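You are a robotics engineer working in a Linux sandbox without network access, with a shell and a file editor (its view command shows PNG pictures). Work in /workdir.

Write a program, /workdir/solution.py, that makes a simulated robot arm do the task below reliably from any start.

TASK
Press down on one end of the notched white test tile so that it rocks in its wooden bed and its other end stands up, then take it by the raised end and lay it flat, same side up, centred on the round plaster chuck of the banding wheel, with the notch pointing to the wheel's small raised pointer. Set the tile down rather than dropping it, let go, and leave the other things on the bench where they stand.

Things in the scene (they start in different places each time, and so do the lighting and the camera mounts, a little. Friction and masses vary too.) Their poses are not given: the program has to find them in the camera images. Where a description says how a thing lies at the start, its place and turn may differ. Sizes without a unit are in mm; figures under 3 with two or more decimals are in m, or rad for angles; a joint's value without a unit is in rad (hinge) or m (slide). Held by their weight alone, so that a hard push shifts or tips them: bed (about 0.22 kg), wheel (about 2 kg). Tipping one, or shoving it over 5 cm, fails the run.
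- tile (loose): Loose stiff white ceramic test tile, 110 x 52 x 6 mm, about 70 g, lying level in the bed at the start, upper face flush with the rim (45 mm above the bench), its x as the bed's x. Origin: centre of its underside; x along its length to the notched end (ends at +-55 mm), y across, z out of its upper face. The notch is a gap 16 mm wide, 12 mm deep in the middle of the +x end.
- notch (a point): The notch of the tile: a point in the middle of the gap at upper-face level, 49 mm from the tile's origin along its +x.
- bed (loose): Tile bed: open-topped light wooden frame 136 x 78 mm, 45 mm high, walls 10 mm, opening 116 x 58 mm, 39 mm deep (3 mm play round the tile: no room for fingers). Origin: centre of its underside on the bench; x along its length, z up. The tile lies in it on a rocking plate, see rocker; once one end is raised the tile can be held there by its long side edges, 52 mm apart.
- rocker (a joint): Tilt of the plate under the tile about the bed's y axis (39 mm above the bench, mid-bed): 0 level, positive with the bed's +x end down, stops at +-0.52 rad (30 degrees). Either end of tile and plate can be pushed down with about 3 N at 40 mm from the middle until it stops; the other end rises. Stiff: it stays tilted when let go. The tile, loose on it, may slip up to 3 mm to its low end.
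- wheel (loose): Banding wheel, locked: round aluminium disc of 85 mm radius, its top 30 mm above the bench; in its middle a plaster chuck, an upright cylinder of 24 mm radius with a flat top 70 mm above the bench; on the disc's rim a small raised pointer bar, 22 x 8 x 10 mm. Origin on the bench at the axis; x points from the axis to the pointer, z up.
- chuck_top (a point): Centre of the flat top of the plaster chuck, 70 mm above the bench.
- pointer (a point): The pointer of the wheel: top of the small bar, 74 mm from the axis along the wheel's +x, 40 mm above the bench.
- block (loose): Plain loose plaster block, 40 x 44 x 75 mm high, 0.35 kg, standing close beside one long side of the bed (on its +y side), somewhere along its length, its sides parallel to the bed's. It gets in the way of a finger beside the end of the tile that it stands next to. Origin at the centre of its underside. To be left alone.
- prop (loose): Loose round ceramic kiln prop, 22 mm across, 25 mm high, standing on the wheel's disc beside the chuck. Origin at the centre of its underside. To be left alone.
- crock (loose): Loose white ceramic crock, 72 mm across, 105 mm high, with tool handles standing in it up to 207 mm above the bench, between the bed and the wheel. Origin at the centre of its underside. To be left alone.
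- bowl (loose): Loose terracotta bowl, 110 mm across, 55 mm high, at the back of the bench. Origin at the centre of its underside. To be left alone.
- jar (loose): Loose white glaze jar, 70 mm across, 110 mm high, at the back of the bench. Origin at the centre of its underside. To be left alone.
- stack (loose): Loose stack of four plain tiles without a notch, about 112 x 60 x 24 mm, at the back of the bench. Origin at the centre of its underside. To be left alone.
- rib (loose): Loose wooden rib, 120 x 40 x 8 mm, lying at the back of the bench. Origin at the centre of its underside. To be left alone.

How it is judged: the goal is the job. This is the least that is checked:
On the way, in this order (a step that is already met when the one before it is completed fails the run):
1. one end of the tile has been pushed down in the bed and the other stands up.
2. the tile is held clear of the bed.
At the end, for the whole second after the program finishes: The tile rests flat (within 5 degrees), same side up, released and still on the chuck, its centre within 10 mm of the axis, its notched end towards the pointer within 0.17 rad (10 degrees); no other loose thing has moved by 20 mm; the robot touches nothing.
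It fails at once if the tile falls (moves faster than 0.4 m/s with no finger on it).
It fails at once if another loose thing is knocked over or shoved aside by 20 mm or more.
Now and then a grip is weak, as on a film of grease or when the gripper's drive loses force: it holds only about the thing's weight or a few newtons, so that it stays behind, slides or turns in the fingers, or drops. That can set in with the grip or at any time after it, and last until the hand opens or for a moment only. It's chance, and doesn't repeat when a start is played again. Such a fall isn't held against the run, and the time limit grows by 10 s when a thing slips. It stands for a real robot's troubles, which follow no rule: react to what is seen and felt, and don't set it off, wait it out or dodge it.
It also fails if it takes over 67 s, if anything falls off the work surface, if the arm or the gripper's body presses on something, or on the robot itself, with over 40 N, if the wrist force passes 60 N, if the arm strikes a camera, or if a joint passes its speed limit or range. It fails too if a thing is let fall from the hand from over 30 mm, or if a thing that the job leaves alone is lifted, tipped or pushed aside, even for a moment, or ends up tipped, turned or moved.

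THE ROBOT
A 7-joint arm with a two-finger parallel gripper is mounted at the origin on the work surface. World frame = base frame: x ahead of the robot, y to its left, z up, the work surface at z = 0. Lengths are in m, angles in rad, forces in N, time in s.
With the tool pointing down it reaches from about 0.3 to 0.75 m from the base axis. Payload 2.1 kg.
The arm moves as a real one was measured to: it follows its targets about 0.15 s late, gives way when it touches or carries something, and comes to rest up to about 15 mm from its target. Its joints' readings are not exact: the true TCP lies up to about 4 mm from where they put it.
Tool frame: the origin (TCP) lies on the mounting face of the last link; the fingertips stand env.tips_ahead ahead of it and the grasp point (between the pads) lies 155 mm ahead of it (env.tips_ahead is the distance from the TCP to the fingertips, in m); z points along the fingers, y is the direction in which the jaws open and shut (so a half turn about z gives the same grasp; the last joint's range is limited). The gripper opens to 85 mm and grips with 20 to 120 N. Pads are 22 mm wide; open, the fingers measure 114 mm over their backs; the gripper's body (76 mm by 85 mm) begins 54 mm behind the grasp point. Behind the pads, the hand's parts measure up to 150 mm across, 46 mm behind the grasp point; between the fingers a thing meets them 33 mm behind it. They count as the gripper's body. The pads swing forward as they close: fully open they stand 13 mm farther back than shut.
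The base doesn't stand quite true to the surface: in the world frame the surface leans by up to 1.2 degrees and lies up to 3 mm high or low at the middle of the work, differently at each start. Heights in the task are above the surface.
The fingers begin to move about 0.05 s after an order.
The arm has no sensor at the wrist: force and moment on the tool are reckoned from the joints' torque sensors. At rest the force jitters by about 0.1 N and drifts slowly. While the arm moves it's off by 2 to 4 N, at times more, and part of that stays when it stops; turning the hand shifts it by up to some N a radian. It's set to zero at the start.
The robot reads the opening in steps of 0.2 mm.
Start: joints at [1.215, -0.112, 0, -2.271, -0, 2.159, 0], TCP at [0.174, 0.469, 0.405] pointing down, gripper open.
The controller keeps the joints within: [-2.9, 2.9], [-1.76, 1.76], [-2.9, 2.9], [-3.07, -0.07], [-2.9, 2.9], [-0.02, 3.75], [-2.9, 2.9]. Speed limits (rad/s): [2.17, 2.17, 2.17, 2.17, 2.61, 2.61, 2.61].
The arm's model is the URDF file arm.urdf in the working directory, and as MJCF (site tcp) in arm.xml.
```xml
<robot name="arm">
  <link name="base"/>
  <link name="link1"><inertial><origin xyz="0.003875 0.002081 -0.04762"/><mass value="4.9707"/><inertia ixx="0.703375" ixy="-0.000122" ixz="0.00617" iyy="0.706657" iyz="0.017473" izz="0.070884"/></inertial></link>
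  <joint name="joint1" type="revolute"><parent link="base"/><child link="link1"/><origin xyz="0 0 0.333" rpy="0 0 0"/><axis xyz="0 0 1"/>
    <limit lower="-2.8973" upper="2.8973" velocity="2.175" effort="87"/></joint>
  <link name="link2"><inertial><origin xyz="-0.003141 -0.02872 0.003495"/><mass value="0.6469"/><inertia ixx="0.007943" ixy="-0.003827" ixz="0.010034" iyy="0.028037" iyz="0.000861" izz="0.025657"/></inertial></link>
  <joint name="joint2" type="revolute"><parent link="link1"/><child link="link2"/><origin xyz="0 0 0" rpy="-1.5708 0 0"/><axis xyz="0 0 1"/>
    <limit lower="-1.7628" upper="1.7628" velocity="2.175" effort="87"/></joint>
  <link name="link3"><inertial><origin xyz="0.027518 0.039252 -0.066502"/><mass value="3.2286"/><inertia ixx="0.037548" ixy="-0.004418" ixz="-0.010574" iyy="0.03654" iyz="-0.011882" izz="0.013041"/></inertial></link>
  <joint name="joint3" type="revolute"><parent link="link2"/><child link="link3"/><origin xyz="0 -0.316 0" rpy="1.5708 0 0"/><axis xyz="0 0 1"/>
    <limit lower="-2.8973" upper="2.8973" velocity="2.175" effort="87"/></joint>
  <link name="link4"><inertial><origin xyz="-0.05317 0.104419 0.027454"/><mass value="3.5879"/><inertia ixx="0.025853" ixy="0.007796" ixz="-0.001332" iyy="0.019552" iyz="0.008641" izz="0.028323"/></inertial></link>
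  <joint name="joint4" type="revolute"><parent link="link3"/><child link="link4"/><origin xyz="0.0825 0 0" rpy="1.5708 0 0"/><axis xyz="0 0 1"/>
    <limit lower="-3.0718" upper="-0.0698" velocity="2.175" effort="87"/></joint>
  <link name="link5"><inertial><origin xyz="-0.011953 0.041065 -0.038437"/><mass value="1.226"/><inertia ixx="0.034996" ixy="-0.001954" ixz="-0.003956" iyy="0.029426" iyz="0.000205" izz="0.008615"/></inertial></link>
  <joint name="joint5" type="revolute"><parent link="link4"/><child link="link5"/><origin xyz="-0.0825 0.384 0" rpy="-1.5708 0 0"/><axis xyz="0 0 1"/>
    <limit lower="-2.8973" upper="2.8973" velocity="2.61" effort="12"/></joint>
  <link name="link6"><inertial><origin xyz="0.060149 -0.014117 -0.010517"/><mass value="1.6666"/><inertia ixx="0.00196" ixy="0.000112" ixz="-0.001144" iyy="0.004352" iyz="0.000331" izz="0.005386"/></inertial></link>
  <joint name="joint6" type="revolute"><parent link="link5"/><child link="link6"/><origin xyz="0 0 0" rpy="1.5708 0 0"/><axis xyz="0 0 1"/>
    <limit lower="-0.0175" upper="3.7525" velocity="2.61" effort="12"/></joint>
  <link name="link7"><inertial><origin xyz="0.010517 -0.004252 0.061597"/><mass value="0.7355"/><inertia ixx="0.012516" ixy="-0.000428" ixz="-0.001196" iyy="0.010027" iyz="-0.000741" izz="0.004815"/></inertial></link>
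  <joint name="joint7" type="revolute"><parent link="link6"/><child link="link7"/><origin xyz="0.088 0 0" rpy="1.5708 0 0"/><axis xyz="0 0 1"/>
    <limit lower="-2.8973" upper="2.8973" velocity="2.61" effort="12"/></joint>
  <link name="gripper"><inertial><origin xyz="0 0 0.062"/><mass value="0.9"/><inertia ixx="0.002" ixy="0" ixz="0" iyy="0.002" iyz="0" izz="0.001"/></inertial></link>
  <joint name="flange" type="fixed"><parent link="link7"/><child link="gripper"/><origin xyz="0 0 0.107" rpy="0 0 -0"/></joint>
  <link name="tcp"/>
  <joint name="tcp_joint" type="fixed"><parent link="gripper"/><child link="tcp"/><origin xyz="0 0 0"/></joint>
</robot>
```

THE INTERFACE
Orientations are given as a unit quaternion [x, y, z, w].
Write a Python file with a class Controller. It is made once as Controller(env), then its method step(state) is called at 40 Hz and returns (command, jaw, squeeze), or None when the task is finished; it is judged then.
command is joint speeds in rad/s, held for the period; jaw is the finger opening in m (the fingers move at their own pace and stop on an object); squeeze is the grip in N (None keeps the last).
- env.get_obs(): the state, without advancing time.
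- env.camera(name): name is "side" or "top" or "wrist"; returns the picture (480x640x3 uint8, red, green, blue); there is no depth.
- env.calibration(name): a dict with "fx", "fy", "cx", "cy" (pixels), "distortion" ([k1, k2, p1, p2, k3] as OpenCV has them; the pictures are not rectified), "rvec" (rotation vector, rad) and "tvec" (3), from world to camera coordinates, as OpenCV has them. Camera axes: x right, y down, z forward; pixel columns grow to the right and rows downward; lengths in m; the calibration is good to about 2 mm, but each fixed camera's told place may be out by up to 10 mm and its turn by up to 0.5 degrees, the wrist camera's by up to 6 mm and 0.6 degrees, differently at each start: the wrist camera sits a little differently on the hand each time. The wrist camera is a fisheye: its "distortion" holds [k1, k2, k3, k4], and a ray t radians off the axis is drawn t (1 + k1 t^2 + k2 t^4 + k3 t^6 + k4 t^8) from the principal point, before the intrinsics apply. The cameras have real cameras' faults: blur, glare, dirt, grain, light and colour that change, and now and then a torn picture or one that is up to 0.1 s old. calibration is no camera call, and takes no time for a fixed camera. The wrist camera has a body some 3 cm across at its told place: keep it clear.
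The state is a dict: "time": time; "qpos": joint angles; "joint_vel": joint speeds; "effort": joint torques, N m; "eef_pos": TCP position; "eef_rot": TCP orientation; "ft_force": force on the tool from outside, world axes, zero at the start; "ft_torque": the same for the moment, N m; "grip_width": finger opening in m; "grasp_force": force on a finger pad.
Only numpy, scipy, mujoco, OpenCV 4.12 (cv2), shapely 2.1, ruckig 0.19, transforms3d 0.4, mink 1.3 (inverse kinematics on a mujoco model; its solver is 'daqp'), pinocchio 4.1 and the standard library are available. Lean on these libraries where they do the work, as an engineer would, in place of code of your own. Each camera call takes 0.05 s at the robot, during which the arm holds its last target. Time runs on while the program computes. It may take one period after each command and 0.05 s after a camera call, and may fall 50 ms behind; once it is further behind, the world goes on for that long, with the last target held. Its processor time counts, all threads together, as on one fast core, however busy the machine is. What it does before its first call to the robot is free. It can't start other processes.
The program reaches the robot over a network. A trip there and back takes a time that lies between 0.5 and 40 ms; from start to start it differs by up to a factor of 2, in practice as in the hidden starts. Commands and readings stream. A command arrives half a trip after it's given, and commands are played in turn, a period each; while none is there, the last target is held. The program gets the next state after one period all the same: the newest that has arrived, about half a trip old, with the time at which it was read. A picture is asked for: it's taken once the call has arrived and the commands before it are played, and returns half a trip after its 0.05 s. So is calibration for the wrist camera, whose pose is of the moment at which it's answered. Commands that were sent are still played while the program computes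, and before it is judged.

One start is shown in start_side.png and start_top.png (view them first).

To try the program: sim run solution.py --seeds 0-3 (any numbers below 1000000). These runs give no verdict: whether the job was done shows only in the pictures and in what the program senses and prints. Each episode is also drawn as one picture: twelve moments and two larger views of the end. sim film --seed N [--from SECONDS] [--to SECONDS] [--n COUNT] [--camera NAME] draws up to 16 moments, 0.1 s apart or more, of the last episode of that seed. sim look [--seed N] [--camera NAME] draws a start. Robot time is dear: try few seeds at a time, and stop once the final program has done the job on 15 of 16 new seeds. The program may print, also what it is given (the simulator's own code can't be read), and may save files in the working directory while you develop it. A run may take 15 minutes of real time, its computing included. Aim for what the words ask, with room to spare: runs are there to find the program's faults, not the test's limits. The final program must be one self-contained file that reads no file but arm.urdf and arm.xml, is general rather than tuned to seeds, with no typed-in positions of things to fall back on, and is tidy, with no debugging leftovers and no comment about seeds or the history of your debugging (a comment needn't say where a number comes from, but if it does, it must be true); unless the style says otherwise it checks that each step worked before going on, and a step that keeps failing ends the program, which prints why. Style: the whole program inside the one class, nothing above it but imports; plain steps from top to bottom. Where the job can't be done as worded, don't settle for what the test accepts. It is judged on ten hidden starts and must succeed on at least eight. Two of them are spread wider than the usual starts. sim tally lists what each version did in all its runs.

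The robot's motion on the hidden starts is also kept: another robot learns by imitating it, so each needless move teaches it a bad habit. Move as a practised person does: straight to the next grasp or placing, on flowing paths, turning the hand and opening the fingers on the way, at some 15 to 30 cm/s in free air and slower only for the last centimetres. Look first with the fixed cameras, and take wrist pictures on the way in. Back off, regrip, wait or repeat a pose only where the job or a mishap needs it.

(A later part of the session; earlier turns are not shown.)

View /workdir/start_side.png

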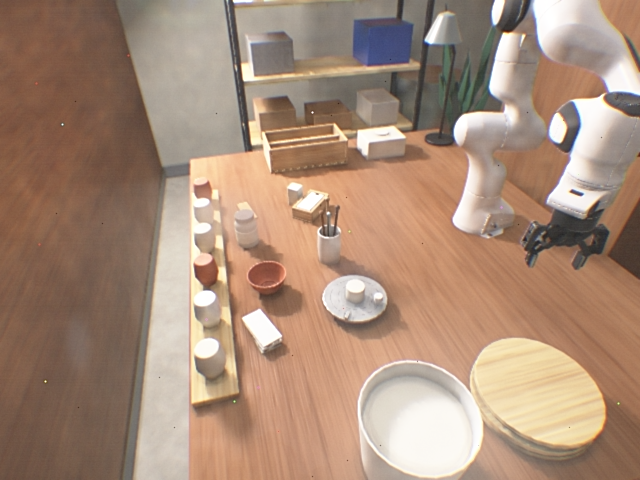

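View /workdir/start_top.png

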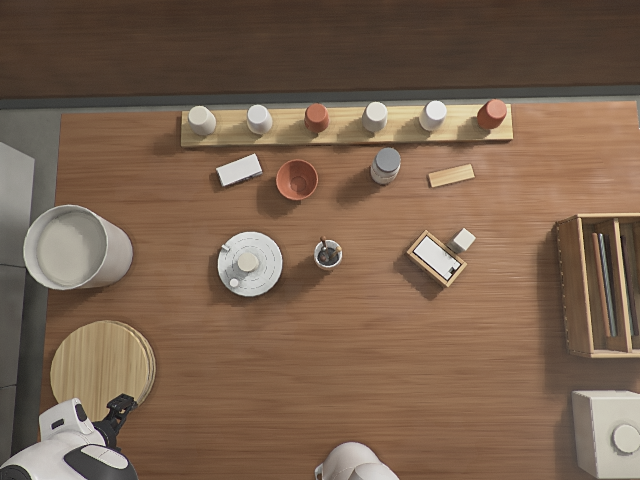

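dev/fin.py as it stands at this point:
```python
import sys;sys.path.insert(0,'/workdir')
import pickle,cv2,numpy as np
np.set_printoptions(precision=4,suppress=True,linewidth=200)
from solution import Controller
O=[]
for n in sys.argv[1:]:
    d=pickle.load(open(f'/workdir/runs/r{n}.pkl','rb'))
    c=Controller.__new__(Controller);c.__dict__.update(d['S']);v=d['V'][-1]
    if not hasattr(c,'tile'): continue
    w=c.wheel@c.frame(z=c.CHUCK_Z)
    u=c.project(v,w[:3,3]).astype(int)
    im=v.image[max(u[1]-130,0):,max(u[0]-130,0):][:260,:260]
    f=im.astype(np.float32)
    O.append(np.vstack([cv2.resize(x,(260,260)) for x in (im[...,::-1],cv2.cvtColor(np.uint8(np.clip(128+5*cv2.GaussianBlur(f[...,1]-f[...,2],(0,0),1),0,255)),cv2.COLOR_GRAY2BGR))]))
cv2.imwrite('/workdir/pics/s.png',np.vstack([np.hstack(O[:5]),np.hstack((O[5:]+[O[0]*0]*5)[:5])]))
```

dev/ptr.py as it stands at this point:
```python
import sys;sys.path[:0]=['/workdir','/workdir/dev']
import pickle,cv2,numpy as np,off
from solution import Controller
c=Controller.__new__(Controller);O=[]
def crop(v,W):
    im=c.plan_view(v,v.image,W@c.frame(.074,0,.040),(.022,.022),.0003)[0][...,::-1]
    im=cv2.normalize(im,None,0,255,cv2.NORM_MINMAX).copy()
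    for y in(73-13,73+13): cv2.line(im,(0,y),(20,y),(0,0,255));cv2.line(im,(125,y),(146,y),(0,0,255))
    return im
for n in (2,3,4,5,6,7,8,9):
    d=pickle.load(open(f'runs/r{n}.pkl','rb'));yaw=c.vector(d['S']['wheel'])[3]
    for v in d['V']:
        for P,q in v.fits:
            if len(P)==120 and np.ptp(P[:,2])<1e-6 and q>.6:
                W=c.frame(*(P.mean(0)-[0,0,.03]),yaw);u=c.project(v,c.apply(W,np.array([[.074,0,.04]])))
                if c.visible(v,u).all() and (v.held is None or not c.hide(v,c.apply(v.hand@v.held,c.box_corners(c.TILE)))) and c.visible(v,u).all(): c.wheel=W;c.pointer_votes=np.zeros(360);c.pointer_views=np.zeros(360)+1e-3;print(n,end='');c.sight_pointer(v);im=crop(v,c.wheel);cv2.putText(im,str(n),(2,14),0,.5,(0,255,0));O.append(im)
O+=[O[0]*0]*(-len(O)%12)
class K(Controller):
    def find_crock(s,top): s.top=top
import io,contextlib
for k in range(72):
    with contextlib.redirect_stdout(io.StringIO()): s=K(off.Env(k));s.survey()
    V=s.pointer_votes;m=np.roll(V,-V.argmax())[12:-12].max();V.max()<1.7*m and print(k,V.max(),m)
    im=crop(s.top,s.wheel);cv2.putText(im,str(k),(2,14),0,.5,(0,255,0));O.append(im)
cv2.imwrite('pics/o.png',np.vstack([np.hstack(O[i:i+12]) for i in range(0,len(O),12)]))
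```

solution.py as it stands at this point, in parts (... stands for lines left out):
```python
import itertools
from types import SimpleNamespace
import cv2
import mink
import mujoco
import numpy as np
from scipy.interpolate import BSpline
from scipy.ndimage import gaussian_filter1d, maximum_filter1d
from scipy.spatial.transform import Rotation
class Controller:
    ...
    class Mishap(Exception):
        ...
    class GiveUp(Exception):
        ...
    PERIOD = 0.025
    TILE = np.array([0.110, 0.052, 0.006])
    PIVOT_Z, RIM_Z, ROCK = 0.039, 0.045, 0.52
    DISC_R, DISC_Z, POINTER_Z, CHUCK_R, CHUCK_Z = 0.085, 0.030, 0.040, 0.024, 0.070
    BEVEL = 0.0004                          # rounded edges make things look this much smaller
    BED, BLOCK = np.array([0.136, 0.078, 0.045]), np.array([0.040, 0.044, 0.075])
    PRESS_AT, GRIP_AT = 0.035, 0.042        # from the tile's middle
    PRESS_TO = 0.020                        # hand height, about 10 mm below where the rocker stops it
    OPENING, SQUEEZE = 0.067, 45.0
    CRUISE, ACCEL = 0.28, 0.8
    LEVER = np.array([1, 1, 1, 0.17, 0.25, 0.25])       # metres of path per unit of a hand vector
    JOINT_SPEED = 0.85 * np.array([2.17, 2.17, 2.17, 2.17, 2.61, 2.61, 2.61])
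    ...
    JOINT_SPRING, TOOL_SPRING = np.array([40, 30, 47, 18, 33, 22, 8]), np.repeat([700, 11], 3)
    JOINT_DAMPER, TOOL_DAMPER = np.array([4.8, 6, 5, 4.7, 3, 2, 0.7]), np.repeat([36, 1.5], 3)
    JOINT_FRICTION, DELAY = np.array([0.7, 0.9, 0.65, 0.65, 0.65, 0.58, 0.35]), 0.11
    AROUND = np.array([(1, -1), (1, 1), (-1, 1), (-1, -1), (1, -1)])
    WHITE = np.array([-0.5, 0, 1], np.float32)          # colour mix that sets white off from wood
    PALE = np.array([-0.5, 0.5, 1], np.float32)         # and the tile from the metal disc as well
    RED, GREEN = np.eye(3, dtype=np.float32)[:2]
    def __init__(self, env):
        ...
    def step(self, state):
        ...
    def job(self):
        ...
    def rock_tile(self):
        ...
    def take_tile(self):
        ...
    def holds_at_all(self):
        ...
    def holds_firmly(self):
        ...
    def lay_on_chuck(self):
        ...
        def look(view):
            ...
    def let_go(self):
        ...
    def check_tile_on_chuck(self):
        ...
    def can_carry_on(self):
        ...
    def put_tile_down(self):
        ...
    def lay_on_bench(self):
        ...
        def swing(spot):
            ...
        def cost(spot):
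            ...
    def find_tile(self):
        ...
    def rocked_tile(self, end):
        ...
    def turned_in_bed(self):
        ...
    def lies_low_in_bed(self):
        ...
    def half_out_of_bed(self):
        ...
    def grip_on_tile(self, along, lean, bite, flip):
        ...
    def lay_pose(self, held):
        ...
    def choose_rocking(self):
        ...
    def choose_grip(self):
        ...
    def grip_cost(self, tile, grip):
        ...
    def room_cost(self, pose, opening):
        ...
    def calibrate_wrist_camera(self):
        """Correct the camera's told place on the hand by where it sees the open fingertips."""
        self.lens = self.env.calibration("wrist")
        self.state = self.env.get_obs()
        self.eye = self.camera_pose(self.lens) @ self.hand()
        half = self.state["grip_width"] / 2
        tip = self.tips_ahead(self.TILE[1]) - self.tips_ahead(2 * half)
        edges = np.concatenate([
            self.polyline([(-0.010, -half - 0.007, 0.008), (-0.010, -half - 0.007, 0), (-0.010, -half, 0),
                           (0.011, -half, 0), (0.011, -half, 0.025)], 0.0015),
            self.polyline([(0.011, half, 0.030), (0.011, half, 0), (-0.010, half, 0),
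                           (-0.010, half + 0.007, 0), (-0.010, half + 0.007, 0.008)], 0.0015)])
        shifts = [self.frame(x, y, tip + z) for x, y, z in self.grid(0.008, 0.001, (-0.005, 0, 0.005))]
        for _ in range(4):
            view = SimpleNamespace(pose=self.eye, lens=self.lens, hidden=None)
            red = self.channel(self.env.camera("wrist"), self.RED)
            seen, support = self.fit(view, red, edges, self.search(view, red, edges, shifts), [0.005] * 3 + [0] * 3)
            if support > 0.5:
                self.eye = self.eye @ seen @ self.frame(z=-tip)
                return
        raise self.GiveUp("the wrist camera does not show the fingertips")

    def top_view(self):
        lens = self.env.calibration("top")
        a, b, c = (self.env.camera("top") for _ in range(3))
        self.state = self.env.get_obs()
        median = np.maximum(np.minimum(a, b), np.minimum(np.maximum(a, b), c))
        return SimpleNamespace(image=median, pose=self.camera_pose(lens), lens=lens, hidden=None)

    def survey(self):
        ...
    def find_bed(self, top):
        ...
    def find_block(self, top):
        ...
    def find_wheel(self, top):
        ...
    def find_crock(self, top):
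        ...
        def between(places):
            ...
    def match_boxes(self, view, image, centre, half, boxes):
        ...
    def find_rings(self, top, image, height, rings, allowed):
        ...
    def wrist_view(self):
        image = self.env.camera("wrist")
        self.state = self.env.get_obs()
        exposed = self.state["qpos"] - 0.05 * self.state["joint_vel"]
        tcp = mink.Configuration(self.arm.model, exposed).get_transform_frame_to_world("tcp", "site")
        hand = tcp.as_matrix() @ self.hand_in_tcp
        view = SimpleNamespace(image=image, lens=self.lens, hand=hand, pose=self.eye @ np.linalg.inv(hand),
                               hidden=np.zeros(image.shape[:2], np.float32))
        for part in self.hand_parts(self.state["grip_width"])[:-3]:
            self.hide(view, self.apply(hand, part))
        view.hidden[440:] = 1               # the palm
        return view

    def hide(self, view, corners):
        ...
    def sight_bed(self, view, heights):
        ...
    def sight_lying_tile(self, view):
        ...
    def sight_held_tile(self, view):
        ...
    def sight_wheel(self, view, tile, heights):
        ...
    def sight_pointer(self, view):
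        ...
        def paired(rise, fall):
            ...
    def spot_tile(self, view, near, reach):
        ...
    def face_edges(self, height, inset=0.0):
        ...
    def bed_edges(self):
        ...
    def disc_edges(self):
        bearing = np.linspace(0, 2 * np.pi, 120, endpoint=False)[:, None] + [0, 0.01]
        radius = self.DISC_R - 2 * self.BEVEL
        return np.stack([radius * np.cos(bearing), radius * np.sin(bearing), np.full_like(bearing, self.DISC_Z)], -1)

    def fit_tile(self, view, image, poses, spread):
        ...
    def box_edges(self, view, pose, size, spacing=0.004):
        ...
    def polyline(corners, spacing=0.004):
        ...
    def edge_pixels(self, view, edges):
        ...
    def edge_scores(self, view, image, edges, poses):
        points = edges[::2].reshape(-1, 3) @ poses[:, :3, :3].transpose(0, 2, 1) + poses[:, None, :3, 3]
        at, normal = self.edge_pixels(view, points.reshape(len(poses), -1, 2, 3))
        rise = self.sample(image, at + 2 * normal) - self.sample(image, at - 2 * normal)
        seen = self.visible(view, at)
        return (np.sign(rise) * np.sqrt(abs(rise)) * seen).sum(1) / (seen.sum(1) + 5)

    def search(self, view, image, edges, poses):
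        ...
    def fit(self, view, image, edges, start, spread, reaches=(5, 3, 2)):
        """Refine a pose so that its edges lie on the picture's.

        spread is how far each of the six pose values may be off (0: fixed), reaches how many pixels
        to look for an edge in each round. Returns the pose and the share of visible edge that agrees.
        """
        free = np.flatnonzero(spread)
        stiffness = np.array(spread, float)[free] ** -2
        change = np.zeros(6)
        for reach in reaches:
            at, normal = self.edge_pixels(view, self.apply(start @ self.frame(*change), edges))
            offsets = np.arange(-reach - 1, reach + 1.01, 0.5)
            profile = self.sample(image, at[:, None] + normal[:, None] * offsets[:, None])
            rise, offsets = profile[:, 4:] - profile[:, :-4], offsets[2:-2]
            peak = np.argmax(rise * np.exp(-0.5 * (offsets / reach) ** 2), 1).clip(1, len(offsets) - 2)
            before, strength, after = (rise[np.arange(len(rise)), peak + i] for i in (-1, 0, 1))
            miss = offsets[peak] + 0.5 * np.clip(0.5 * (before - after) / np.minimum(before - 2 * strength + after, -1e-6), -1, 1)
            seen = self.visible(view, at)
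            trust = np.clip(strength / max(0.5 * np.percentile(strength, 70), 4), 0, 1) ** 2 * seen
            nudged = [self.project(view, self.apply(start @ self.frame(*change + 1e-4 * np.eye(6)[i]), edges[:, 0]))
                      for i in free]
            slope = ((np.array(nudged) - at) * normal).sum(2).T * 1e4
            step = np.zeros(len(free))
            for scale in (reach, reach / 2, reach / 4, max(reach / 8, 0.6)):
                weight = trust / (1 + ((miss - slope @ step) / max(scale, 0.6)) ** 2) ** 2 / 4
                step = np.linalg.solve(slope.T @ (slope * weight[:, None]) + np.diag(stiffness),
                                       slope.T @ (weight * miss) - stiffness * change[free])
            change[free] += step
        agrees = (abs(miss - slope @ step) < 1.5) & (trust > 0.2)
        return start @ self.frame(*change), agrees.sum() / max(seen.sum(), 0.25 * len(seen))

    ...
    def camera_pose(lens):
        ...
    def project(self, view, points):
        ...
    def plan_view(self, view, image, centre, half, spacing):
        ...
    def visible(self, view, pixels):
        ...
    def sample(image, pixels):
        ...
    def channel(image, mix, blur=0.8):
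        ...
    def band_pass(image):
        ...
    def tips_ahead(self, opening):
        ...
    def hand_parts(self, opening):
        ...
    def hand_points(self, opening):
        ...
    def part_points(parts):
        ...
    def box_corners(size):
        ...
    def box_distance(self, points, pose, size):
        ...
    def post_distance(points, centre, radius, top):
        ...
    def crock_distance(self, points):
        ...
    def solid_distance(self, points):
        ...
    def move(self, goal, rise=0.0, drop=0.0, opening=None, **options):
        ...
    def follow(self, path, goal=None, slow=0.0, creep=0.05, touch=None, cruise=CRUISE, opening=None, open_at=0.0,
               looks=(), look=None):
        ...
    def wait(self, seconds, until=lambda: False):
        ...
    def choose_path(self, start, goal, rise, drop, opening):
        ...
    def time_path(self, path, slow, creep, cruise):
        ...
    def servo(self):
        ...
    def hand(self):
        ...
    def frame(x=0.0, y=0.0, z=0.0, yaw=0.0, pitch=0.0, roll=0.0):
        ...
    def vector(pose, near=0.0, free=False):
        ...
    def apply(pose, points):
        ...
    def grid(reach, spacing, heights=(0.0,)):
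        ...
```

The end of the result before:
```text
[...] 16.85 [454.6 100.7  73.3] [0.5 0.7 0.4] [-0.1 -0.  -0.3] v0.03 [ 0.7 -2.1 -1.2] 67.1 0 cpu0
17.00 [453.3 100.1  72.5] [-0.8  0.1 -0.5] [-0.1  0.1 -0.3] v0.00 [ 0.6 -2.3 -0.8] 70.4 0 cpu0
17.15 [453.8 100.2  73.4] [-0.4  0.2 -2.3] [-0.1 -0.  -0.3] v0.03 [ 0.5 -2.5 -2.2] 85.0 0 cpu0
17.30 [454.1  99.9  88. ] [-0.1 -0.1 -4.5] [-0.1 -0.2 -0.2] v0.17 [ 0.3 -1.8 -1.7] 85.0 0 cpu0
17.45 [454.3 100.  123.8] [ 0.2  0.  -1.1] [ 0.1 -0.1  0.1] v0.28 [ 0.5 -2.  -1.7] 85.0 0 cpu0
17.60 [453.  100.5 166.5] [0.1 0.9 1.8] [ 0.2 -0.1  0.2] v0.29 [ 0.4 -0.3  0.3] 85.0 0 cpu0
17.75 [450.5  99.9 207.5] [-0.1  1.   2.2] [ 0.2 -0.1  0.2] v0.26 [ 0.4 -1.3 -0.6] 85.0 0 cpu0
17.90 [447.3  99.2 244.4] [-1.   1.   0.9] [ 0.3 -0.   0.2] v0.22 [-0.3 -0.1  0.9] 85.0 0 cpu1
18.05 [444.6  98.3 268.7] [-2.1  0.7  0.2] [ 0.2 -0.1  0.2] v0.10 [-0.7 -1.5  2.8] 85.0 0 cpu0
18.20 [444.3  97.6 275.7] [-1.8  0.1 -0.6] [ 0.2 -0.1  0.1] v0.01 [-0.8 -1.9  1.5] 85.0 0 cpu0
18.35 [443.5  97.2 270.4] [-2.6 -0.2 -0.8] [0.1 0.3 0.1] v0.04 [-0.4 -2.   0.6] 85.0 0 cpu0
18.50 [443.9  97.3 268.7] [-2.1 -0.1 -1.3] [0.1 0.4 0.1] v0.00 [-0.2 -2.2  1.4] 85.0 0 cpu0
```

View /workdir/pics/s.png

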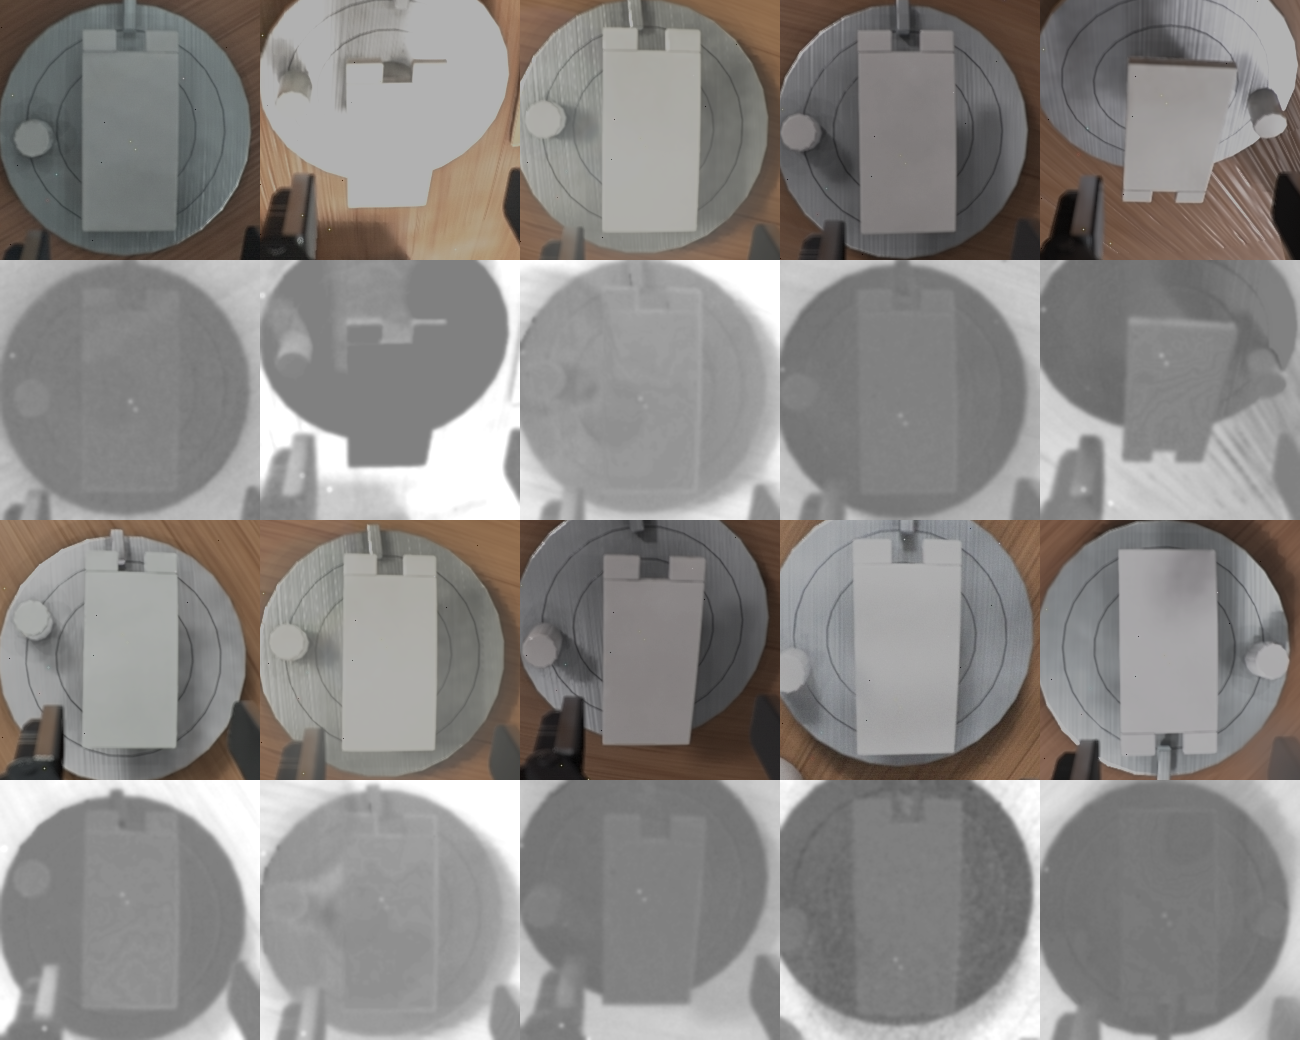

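```bash
cd /workdir && python - <<'E'
s=open('solution.py').read()
s=s.replace("""        rise = self.sample(image, at + 2 * normal) - self.sample(image, at - 2 * normal)
""","""        rise = self.sample(image, at + 2 * normal) - self.sample(image, at - 2 * normal)
        rise = rise if view.signed else abs(rise)
""")
s=s.replace("""            rise, offsets = profile[:, 4:] - profile[:, :-4], offsets[2:-2]
""","""            rise, offsets = profile[:, 4:] - profile[:, :-4], offsets[2:-2]
            rise = rise if view.signed else abs(rise)
""")
s=s.replace("lens=self.lens, hidden=None)","lens=self.lens, hidden=None, signed=True)").replace("lens=lens, hidden=None)","lens=lens, hidden=None, signed=True)")
s=s.replace("hidden=np.zeros(image.shape[:2], np.float32))","hidden=np.zeros(image.shape[:2], np.float32), signed=True)")
open('solution.py','w').write(s)
E
cat > dev/fin.py <<'E'
import sys;sys.path.insert(0,'/workdir')
import pickle,cv2,numpy as np
np.set_printoptions(precision=4,suppress=True,linewidth=200)
from solution import Controller
for n in sys.argv[1:]:
    d=pickle.load(open(f'/workdir/runs/r{n}.pkl','rb'))
    c=Controller.__new__(Controller);c.__dict__.update(d['S'])
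    w=c.wheel@c.frame(z=c.CHUCK_Z)
    for v,name,off in ((d['V'][-1],'on ',c.frame()),(d['V'][-1],'trn',c.frame(yaw=.6)),(d['V'][-1],'sft',c.frame(.015,.015)),(d['V'][-3],'abs',c.frame())):
        r=[]
        for sg in (True,False):
            v.signed=sg
            T,q=c.fit_tile(v,c.channel(v.image,c.PALE),[w@off@c.frame(*s) for s in c.grid(.004,.002)],[.003,.003,.002,.03,0,0])
            r+=[c.vector(np.linalg.inv(w)@T,free=True)[:4],round(q,2)]
        print(n,name,*r)
E
python dev/fin.py 3 4 5 6 7 8 9 10 11 12
```

```text
3 on  [-0.0072  0.0003  0.0018  0.0135] 0.46 [-0.0072  0.0002  0.0017  0.014 ] 0.46
3 trn [-0.0059  0.0013  0.0001  0.6043] 0.09 [-0.0064  0.0016  0.0005  0.6006] 0.21
3 sft [ 0.0204  0.0192 -0.0003  0.002 ] 0.15 [ 0.0193  0.0196 -0.     -0.0034] 0.12
3 abs [0.0036 0.0021 0.0001 0.0015] 0.04 [ 0.     -0.0025  0.0001  0.0045] 0.29
4 on  [ 0.0004  0.0006  0.005  -0.0042] 0.96 [ 0.0004  0.0006  0.005  -0.0042] 0.96
4 trn [ 0.0027 -0.0008 -0.      0.5927] 0.27 [0.0027 0.0037 0.     0.6061] 0.36
4 sft [ 0.0152  0.0134 -0.0001  0.0152] 0.21 [ 0.0176  0.0149  0.0001 -0.004 ] 0.37
4 abs [ 0.0028 -0.0017 -0.0001 -0.0025] 0.16 [0.0038 0.0021 0.0001 0.0021] 0.38
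5 on  [-0.0002  0.0025  0.0046  0.0078] 1.0 [-0.0003  0.0025  0.0045  0.0074] 1.0
5 trn [ 0.0019 -0.0027 -0.      0.6024] 0.21 [ 0.0024 -0.0008  0.0002  0.6083] 0.36
5 sft [ 0.0113  0.0127  0.     -0.0109] 0.19 [ 0.0107  0.0202 -0.0001  0.0032] 0.43
5 abs [-0.0045  0.0049  0.     -0.0024] 0.07 [-0.0044  0.0051 -0.     -0.0032] 0.09
6 on  [ 0.004  -0.0003  0.0006 -0.0219] 0.51 [ 0.0039 -0.0003  0.0007 -0.0218] 0.53
6 trn [ 0.0029 -0.0005  0.0004  0.5996] 0.4 [0.0048 0.0011 0.0006 0.5995] 0.37
6 sft [ 0.0094  0.0114 -0.0006 -0.0175] 0.39 [ 0.0095  0.0175 -0.0006  0.002 ] 0.35
6 abs [0.0011 0.0043 0.     0.0047] 0.39 [ 0.0021 -0.002  -0.0001  0.0047] 0.73
7 on  [ 0.0005  0.0002  0.0018 -0.0234] 0.56 [ 0.0005  0.0002  0.0018 -0.0234] 0.56
7 trn [ 0.0018 -0.0005 -0.0001  0.6104] 0.29 [-0.0008  0.0007  0.0003  0.5979] 0.38
7 sft [ 0.0125  0.0152 -0.     -0.0026] 0.25 [ 0.0124  0.0171 -0.0002  0.0036] 0.38
7 abs [ 0.0012  0.0048  0.0001 -0.0046] 0.17 [-0.0022  0.0004 -0.0001  0.0022] 0.23
8 on  [-0.0009  0.0012  0.0036 -0.0057] 0.99 [-0.0009  0.0012  0.0036 -0.0057] 0.99
8 trn [0.0014 0.0029 0.     0.6074] 0.26 [ 0.0013 -0.002   0.0001  0.6132] 0.37
8 sft [ 0.0131  0.0132 -0.0001  0.0138] 0.28 [ 0.013   0.0151 -0.0001  0.0057] 0.47
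8 abs [-0.0022  0.0013  0.0001  0.0002] 0.22 [-0.0005  0.0017  0.     -0.0074] 0.48
9 on  [-0.0012  0.0005  0.0025 -0.007 ] 0.97 [-0.0012  0.0005  0.0025 -0.007 ] 0.97
9 trn [-0.0021  0.0046  0.0003  0.6009] 0.29 [-0.002   0.0045  0.0003  0.6032] 0.3
9 sft [ 0.0175  0.0192 -0.      0.0051] 0.19 [0.0209 0.0186 0.     0.0076] 0.35
9 abs [-0.0039  0.0034  0.      0.0036] 0.12 [ 0.0042 -0.0044 -0.      0.0008] 0.2
10 on  [0.001  0.0024 0.0025 0.0194] 0.94 [0.001  0.0024 0.0025 0.0194] 0.94
10 trn [-0.0029 -0.0001  0.0003  0.6004] 0.24 [-0.0007 -0.006  -0.0001  0.6013] 0.34
10 sft [ 0.0123  0.02   -0.0001  0.0062] 0.16 [ 0.0194  0.0108 -0.     -0.0006] 0.42
10 abs [ 0.0006 -0.0061 -0.      0.0235] 0.43 [ 0.0027  0.0018  0.0002 -0.0026] 0.36
11 on  [ 0.0009 -0.0018  0.0033  0.0165] 0.98 [ 0.0009 -0.0018  0.0025  0.0161] 0.99
11 trn [0.0028 0.0027 0.0002 0.6013] 0.2 [-0.0014 -0.0006  0.0001  0.6091] 0.28
11 sft [ 0.018   0.0192  0.0002 -0.0032] 0.23 [ 0.0175  0.0144 -0.      0.0108] 0.29
11 abs [-0.0042 -0.0049 -0.      0.0116] 0.17 [-0.0041  0.0014 -0.0001 -0.0044] 0.37
12 on  [-0.0032  0.0001  0.0006 -0.0382] 0.49 [-0.0033  0.0001  0.0006 -0.038 ] 0.5
12 trn [-0.0035 -0.0001  0.0003  0.5967] 0.22 [-0.0014  0.0002 -0.      0.6028] 0.29
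12 sft [0.0191 0.0141 0.0001 0.0043] 0.21 [ 0.0185  0.016  -0.0001  0.0134] 0.31
12 abs [0.004  0.0008 0.0002 0.0011] 0.2 [-0.0054 -0.0003  0.0005 -0.01  ] 0.56
```

```bash
cd /workdir && python - <<'E'
s=open('solution.py').read()
s=s.replace("        rise = rise if view.signed else abs(rise)\n        seen","        seen").replace("            rise = rise if view.signed else abs(rise)\n","").replace(", signed=True","")
assert 'signed' not in s
open('solution.py','w').write(s)
E
cat > dev/fin.py <<'E'
import sys;sys.path.insert(0,'/workdir')
import pickle,cv2,numpy as np
np.set_printoptions(precision=1,suppress=True,linewidth=200)
from solution import Controller
O=[]
for n in sys.argv[1:]:
    d=pickle.load(open(f'/workdir/runs/r{n}.pkl','rb'))
    c=Controller.__new__(Controller);c.__dict__.update(d['S'])
    w=c.wheel@c.frame(z=c.CHUCK_Z);v=d['V'][-1]
    print(n,'laid vs final wheel',c.vector(np.linalg.inv(w)@c.tile,free=True)*1e3,'wheel z',c.wheel[2,3].round(4),'bed z',c.bed[2,3].round(4))
    u=c.project(v,w[:3,3]).astype(int);o=np.maximum(u-140,0)
    im=cv2.resize(v.image[o[1]:,o[0]:][:280,:280,::-1],None,fx=1.7,fy=1.7,interpolation=cv2.INTER_CUBIC)
    im=cv2.copyMakeBorder(im,0,476-im.shape[0],0,476-im.shape[1],0)
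    for P,col in ((c.apply(c.wheel,c.disc_edges()[:,0]),(0,255,0)),(c.apply(w,c.face_edges(.006)[:,0]),(0,0,255)),(c.apply(c.wheel,c.polyline([(.063,0,.04),(.085,0,.04)],.002)[:,0]),(255,0,0))):
        for p in c.project(v,P): cv2.circle(im,tuple(np.int32(((p-o+.5)*1.7-.5).round())),1,col,-1)
    cv2.putText(im,n,(5,25),0,.8,(0,255,0),2);O.append(im)
O+=[O[0]*0]*(-len(O)%4)
cv2.imwrite('/workdir/pics/s.png',np.vstack([np.hstack(O[i:i+4]) for i in range(0,len(O),4)]))
E
python dev/fin.py 3 4 5 6 7 9 10 12
```

View /workdir/pics/s.png

```text
3 laid vs final wheel [ 598.7  109.7  -24.3 1737.7 -528.1    2. ] wheel z -0.0023 bed z 0.0079
4 laid vs final wheel [-0.7 -0.1  3.8  0.5  0.2 -3.2] wheel z -0.0077 bed z 0.0045
5 laid vs final wheel [ 0.1  0.5  3.2 -8.3  1.7  9.1] wheel z 0.0019 bed z -0.0034
6 laid vs final wheel [-0.3 -0.5  6.2 -2.9 -1.6  1.4] wheel z -0.006 bed z -0.0018
7 laid vs final wheel [-0.3  0.8  3.6  0.3 -5.  -0.1] wheel z 0.003 bed z 0.0064
9 laid vs final wheel [ 0.  -0.2  5.1 -5.1 -0.8  1.7] wheel z 0.0046 bed z -0.0046
10 laid vs final wheel [0.6 1.  3.5 3.2 2.5 0.1] wheel z 0.0028 bed z 0.0055
12 laid vs final wheel [ 0.5 -0.8  0.5  3.4 -2.2  1.7] wheel z 0.0086 bed z -0.0016
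```

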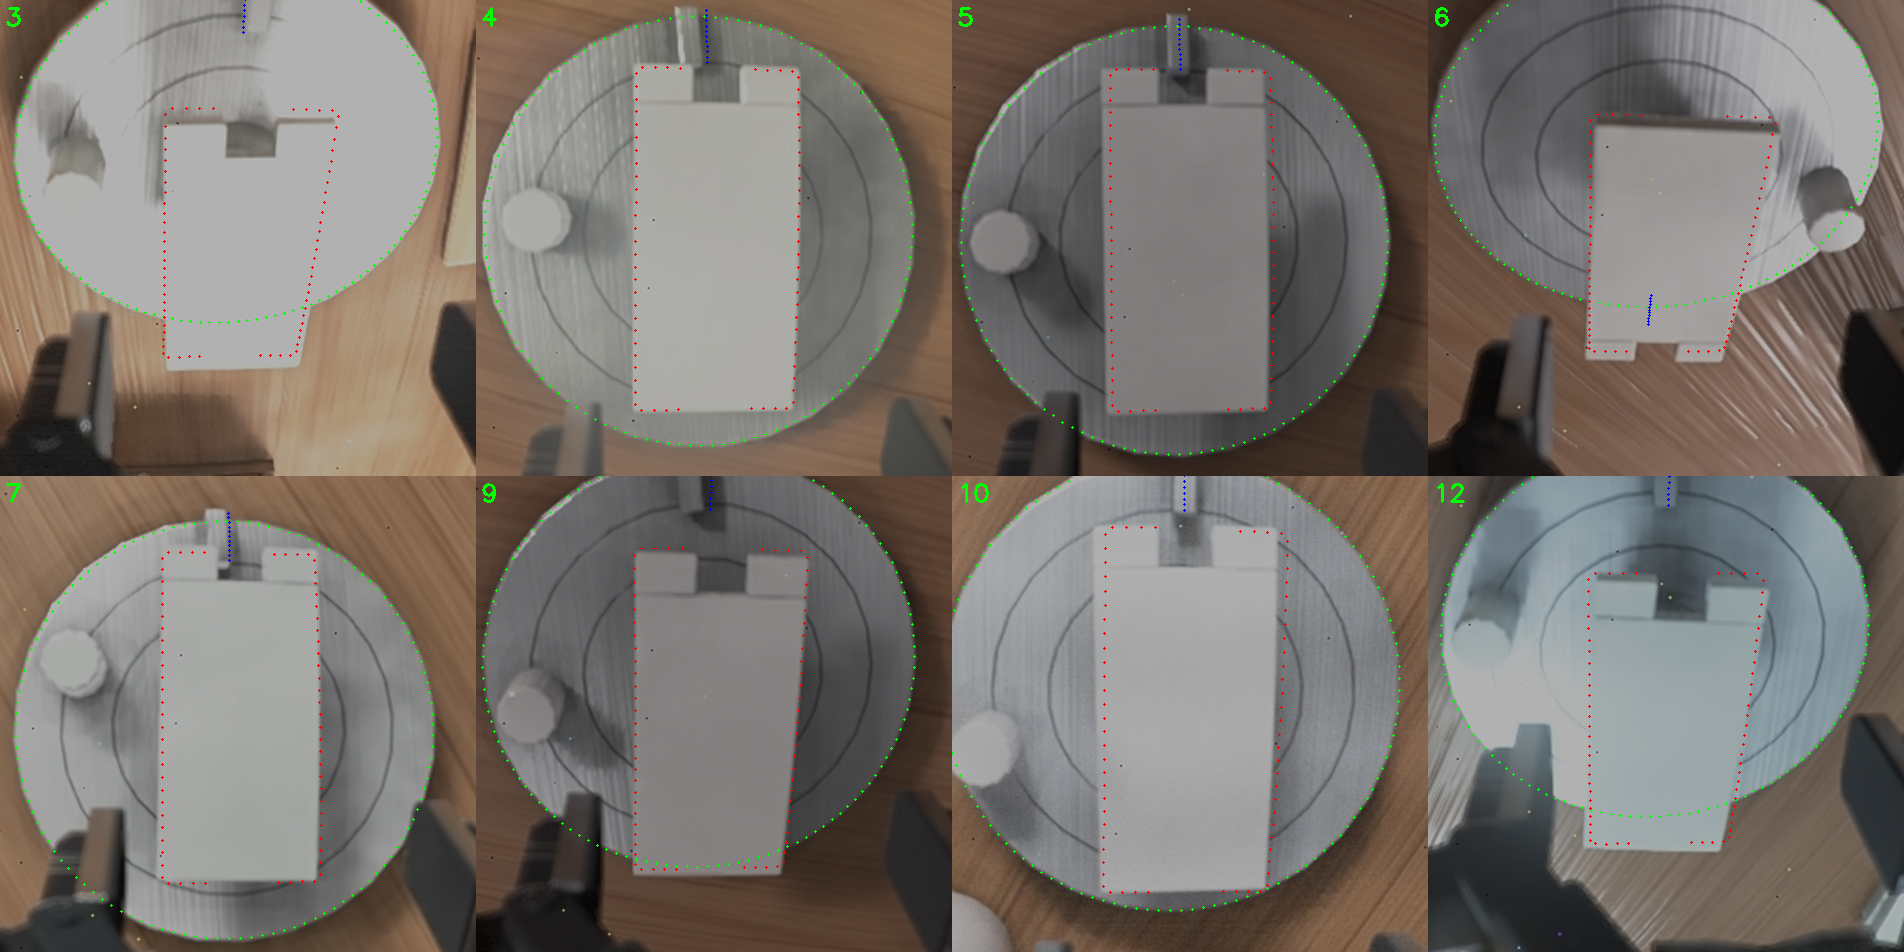

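```bash
cd /workdir && cat > dev/whl.py <<'E'
import sys;sys.path.insert(0,'/workdir')
import pickle,cv2,numpy as np,io,contextlib
np.set_printoptions(precision=1,suppress=True,linewidth=200)
from solution import Controller
for n in sys.argv[1:]:
    d=pickle.load(open(f'/workdir/runs/r{n}.pkl','rb'))
    for r in (.0850,.0839):
        c=Controller.__new__(Controller);c.__dict__.update(d['S']);c.DISC_R=r;w0=c.wheel.copy()
        c.pointer_votes,c.pointer_views=np.zeros((2,360));out=[]
        for v in d['V'][-4:]:
            with contextlib.redirect_stdout(io.StringIO()):
                c.sight_wheel(v,c.tile if v.held is None else v.hand@v.held,[])
            x=c.vector(np.linalg.inv(w0)@c.wheel,free=True);out.append(np.r_[x[:3]*1e3,np.degrees(x[3])])
        T,q=c.fit_tile(v,c.channel(v.image,c.PALE),[c.wheel@c.frame(z=.07)@c.frame(*s) for s in c.grid(.004,.002)],[.003,.003,.002,.03,0,0])
        print(n,r,*out,'| touch',c.vector(np.linalg.inv(c.wheel)@c.tile)[:3]*1e3-[0,0,70],'seen',c.vector(np.linalg.inv(c.wheel)@T)[:3]*1e3-[0,0,70],round(q,2))
E
python dev/whl.py 4 5 6 7 8 9 10 11 12
```

```text
4 0.085 [2.8 3.1 3.  5. ] [1.9 4.9 1.1 5. ] [-0.4  0.1  1.   5. ] [0.2 0.3 2.6 5. ] | touch [-0.8 -0.3  1.2] seen [0.1 1.2 1.4] 0.61
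4 0.0839 [2.9 2.3 7.1 5. ] [2.2 4.8 5.2 5. ] [-0.2  0.5  4.5  5. ] [0.3 0.6 6.1 5. ] | touch [-1.  -0.6 -2.3] seen [0.4 0.4 0.6] 1.0
5 0.085 [-2.1 -1.7 -0.  -1. ] [-2.2 -1.4  2.5 -1. ] [ 0.4  0.5  0.7 -1. ] [ 0.   0.2  2.6 -1. ] | touch [0.1 0.3 0.7] seen [-0.2  2.4  2.6] 1.0
5 0.0839 [-1.5 -0.5  3.9 -1. ] [-2.1 -0.7  6.5 -1. ] [ 0.3  0.8  4.2 -1. ] [ 0.   0.6  6.1 -1. ] | touch [ 0.1 -0.  -2.8] seen [-0.2  2.  -0. ] 1.0
6 0.085 [-1.8  1.5  1.3  0. ] [-9.9 -2.5 -1.8 -1. ] [-2.5 -0.   3.5 -1. ] [-1.6 -0.2  2.  -1. ] | touch [ 1.3 -0.3  4.1] seen [ 3.8 -0.1  0.8] 0.6
6 0.0839 [-2.8  1.2  5.1  0. ] [-11.8  -2.8   1.7  -1. ] [-4.9 -0.4  6.3 -1. ] [-3.9 -0.5  4.9 -1. ] | touch [3.6 0.  1.3] seen [4.  0.2 0.3] 0.74
7 0.085 [1.6 1.1 7.3 5. ] [2.  1.1 9.7 5. ] [-0.1  0.3  2.8  5. ] [-0.2  0.2  2.5  5. ] | touch [-0.   0.6  1.1] seen [0.8 2.6 0. ] 0.36
7 0.0839 [ 0.9  0.3 11.4  5. ] [ 1.7  0.7 14.7  5. ] [-0.4  0.7  6.4  5. ] [-0.5  0.5  6.1  5. ] | touch [ 0.2  0.3 -2.5] seen [ 0.3  3.8 -0.1] 0.31
8 0.085 [3.8 1.1 2.2 5. ] [ 2.2  5.1 -2.6  5. ] [-0.6  0.3 -1.   5. ] [-0.  0.  0.  5.] | touch [-0.8  0.2  7.7] seen [-1.1  0.9  1.7] 0.75
8 0.0839 [3.7 0.9 5.3 5. ] [2.2 5.1 1.5 5. ] [-0.6  0.7  2.6  5. ] [-0.1  0.4  3.7  5. ] | touch [-0.8 -0.1  4.1] seen [-0.7  1.   0.1] 0.99
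9 0.085 [ -0.9   3.2   3.3 -18. ] [-1.6  1.2  0.1  5. ] [ 0.1  0.2 -0.5  5. ] [ 0.  -0.1 -0.1  6. ] | touch [ 0.  -0.1  5.2] seen [-4.   4.6  0.1] 0.33
9 0.0839 [  0.3   4.2   6.1 -17. ] [-0.5  1.9  3.9  5. ] [1.1 0.5 2.9 5. ] [1.1 0.2 3.2 6. ] | touch [-1.1 -0.4  1.9] seen [-3.   4.3 -0. ] 0.36
10 0.085 [ -0.9  -1.1  -0.9 141. ] [  2.2  -0.2   1.1 105. ] [  0.5   0.3   0.5 105. ] [0. 0. 0. 0.] | touch [0.6 1.  3.5] seen [1.  2.4 2.5] 0.96
10 0.0839 [ -1.6  -1.1   3.2 141. ] [  2.5   0.    4.8 -22. ] [  1.    0.7   3.8 141. ] [0.5 0.4 3.3 0. ] | touch [0.1 0.7 0.2] seen [0.9 2.3 0.4] 0.96
11 0.085 [   0.6   -0.8    3.1 -144. ] [   1.8   -0.8    1.4 -144. ] [   0.5    0.1    0.6 -144. ] [   0.    0.   -0. -144.] | touch [-0.3  0.8  6. ] seen [-4.2  3.8 -0. ] 0.26
11 0.0839 [   0.1   -1.5    5.5 -144. ] [   1.5   -1.1    5.4 -144. ] [   0.5   -0.2    4.1 -144. ] [  -0.1   -0.3    3.4 -144. ] | touch [-0.5  0.6  2.6] seen [-3.6  4.4  0.2] 0.23
12 0.085 [-0.5  0.5  0.4  0. ] [-0.2 -0.9  1.2  0. ] [-0.1 -0.2 -0.2  0. ] [0. 0. 0. 0.] | touch [ 0.5 -0.8  0.5] seen [-3.2  0.1  0.6] 0.49
12 0.0839 [0.5 2.  4.  0. ] [ 1.4 -0.3  4.8  0. ] [1.7 0.1 3.  0. ] [1.8 0.3 3.1 0. ] | touch [-1.3 -1.1 -2.6] seen [-3.5  0.4 -0.1] 0.54
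```

```bash
cd /workdir && sed -i 's/radius = self.DISC_R - 2 \* self.BEVEL/radius = self.DISC_R - 3 * self.BEVEL/' solution.py && cat dev/off.py | head -40; cat dev/ptr.py; cat > dev/ptr2.py <<'E'
import sys;sys.path[:0]=['/workdir','/workdir/dev']
import numpy as np,io,contextlib,off
from solution import Controller
for k in range(72):
    e=off.Env(k);c=Controller(e)
    with contextlib.redirect_stdout(io.StringIO()): c.survey()
    v=np.sqrt(c.pointer_votes);print(k,'%.1f %.1f'%(v.max(),np.roll(v,-v.argmax())[12:-12].max()),end=' | ' if k%6<5 else '\n')
E
python dev/ptr2.py
```

```text
import sys;sys.path.insert(0,'/workdir')
import pickle,time,cv2,numpy as np
from solution import Controller
np.set_printoptions(precision=3,suppress=True,linewidth=200)
P=pickle.load(open('/workdir/data/p0.pkl','rb'))
class Env:
    tips_ahead=.1734
    def __init__(s,k): s.k=k
    def get_obs(s): return P['obs']
    def calibration(s,n): return P[n+'_c']
    def camera(s,n): return cv2.imread(f'/workdir/data/{n}_{s.k if n=="top" else s.k%40}.png')[...,::-1].copy()
if __name__=='__main__':
    O=[];N=int(sys.argv[1])
    for k in range(N,N+72):
        c=Controller(Env(k));t=time.time();c.calibrate_wrist_camera();t1=time.time();c.survey();t2=time.time();p=c.choose_rocking();t3=time.time()
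        v=c.pointer_votes;a=v.argmax();second=np.roll(v,-a)[12:-12].max()
        print(k,(np.linalg.inv(c.bed)@c.block)[:2,3],np.ravel(c.dbg),'ptr %.1f %.1f'%(v.max(),second),c.crock,p.end,round(p.flip),p.press_lean,p.lean,'%.1f'%p.cost,np.round([t1-t,t2-t1,t3-t2],2))
        top=c.first_view;im=cv2.resize(top.image[...,::-1],None,fx=2,fy=2,interpolation=cv2.INTER_CUBIC)
        def dr(X,col,r=0):
            for u in c.project(top,X.reshape(-1,3)): cv2.circle(im,tuple(np.int32(u*2+1)),r,col,-1)
        dr(c.apply(c.block,c.box_edges(top,c.block,c.BLOCK))[:,0],(0,0,255));dr(c.apply(c.bed,np.array([.049,0,.045])),(0,255,0),2)
        dr(c.apply(c.wheel,np.array([[.055,0,.04],[.095,0,.04]])),(0,0,255),2);dr(np.array([*c.crock,.105]),(0,255,0),3)
        cr=lambda X:(lambda u:cv2.getRectSubPix(im,(w,140),(float(u[0]),float(u[1]))))(c.project(top,np.array(X))*2)
        w=120;A=cr((c.bed[:3,3]+c.block[:3,3])/2+[0,0,.05]);w=90;B=cr(c.wheel[:3,3]);w=60;C=cr([*c.crock,.105]);O.append(np.hstack([A,B,C])[15:-15])
    cv2.imwrite('pics/o.png',np.vstack([np.hstack(O[i:i+6]) for i in range(0,72,6)]))
import sys;sys.path[:0]=['/workdir','/workdir/dev']
import pickle,cv2,numpy as np,off
from solution import Controller
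c=Controller.__new__(Controller);O=[]
def crop(v,W):
    im=c.plan_view(v,v.image,W@c.frame(.074,0,.040),(.022,.022),.0003)[0][...,::-1]
    im=cv2.normalize(im,None,0,255,cv2.NORM_MINMAX).copy()
    for y in(73-13,73+13): cv2.line(im,(0,y),(20,y),(0,0,255));cv2.line(im,(125,y),(146,y),(0,0,255))
    return im
for n in (2,3,4,5,6,7,8,9):
    d=pickle.load(open(f'runs/r{n}.pkl','rb'));yaw=c.vector(d['S']['wheel'])[3]
    for v in d['V']:
        for P,q in v.fits:
            if len(P)==120 and np.ptp(P[:,2])<1e-6 and q>.6:
                W=c.frame(*(P.mean(0)-[0,0,.03]),yaw);u=c.project(v,c.apply(W,np.array([[.074,0,.04]])))
                if c.visible(v,u).all() and (v.held is None or not c.hide(v,c.apply(v.hand@v.held,c.box_corners(c.TILE)))) and c.visible(v,u).all(): c.wheel=W;c.pointer_votes=np.zeros(360);c.pointer_views=np.zeros(360)+1e-3;print(n,end='');c.sight_pointer(v);im=crop(v,c.wheel);cv2.putText(im,str(n),(2,14),0,.5,(0,255,0));O.append(im)
O+=[O[0]*0]*(-len(O)%12)
class K(Controller):
    def find_crock(s,top): s.top=top
import io,contextlib
for k in range(72):
    with contextlib.redirect_stdout(io.StringIO()): s=K(off.Env(k));s.survey()
    V=s.pointer_votes;m=np.roll(V,-V.argmax())[12:-12].max();V.max()<1.7*m and print(k,V.max(),m)
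    im=crop(s.top,s.wheel);cv2.putText(im,str(k),(2,14),0,.5,(0,255,0));O.append(im)
cv2.imwrite('pics/o.png',np.vstack([np.hstack(O[i:i+12]) for i in range(0,len(O),12)]))
0 7.8 1.8 | 1 9.6 2.3 | 2 6.8 2.0 | 3 5.9 1.8 | 4 4.0 1.8 | 5 9.7 1.4
6 6.2 1.5 | 7 9.6 1.3 | 8 8.4 1.8 | 9 9.8 1.6 | 10 6.9 1.8 | 11 7.6 2.1
12 7.3 2.3 | 13 9.2 2.5 | 14 8.1 1.5 | 15 10.5 2.6 | 16 7.1 1.6 | 17 7.8 1.8
18 9.1 1.7 | 19 11.3 1.2 | 20 14.3 1.4 | 21 8.1 2.3 | 22 10.9 1.6 | 23 7.8 1.5
24 7.0 1.8 | 25 4.2 2.1 | 26 9.1 1.6 | 27 5.1 2.3 | 28 7.6 1.5 | 29 7.7 1.9
30 7.2 2.8 | 31 3.2 1.7 | 32 9.4 1.5 | 33 11.4 1.5 | 34 3.4 1.6 | 35 9.2 1.4
36 7.9 4.2 | 37 9.1 1.5 | 38 7.7 2.3 | 39 1.5 1.4 | 40 2.8 1.4 | 41 9.3 1.6
42 6.3 4.0 | 43 6.7 2.2 | 44 8.3 1.3 | 45 8.2 1.5 | 46 8.3 1.6 | 47 4.8 3.4
48 9.9 1.5 | 49 6.6 2.3 | 50 4.0 1.4 | 51 9.0 3.1 | 52 10.4 1.1 | 53 12.8 1.8
54 8.8 2.1 | 55 10.8 1.9 | 56 9.6 2.5 | 57 11.0 1.8 | 58 3.4 1.9 | 59 7.3 2.9
60 11.9 2.2 | 61 8.0 1.8 | 62 8.7 1.6 | 63 3.0 2.9 | 64 8.2 1.6 | 65 6.4 1.5
66 9.1 1.6 | 67 4.9 1.3 | 68 10.6 1.4 | 69 8.0 1.5 | 70 7.2 1.8 | 71 11.6 2.2
```

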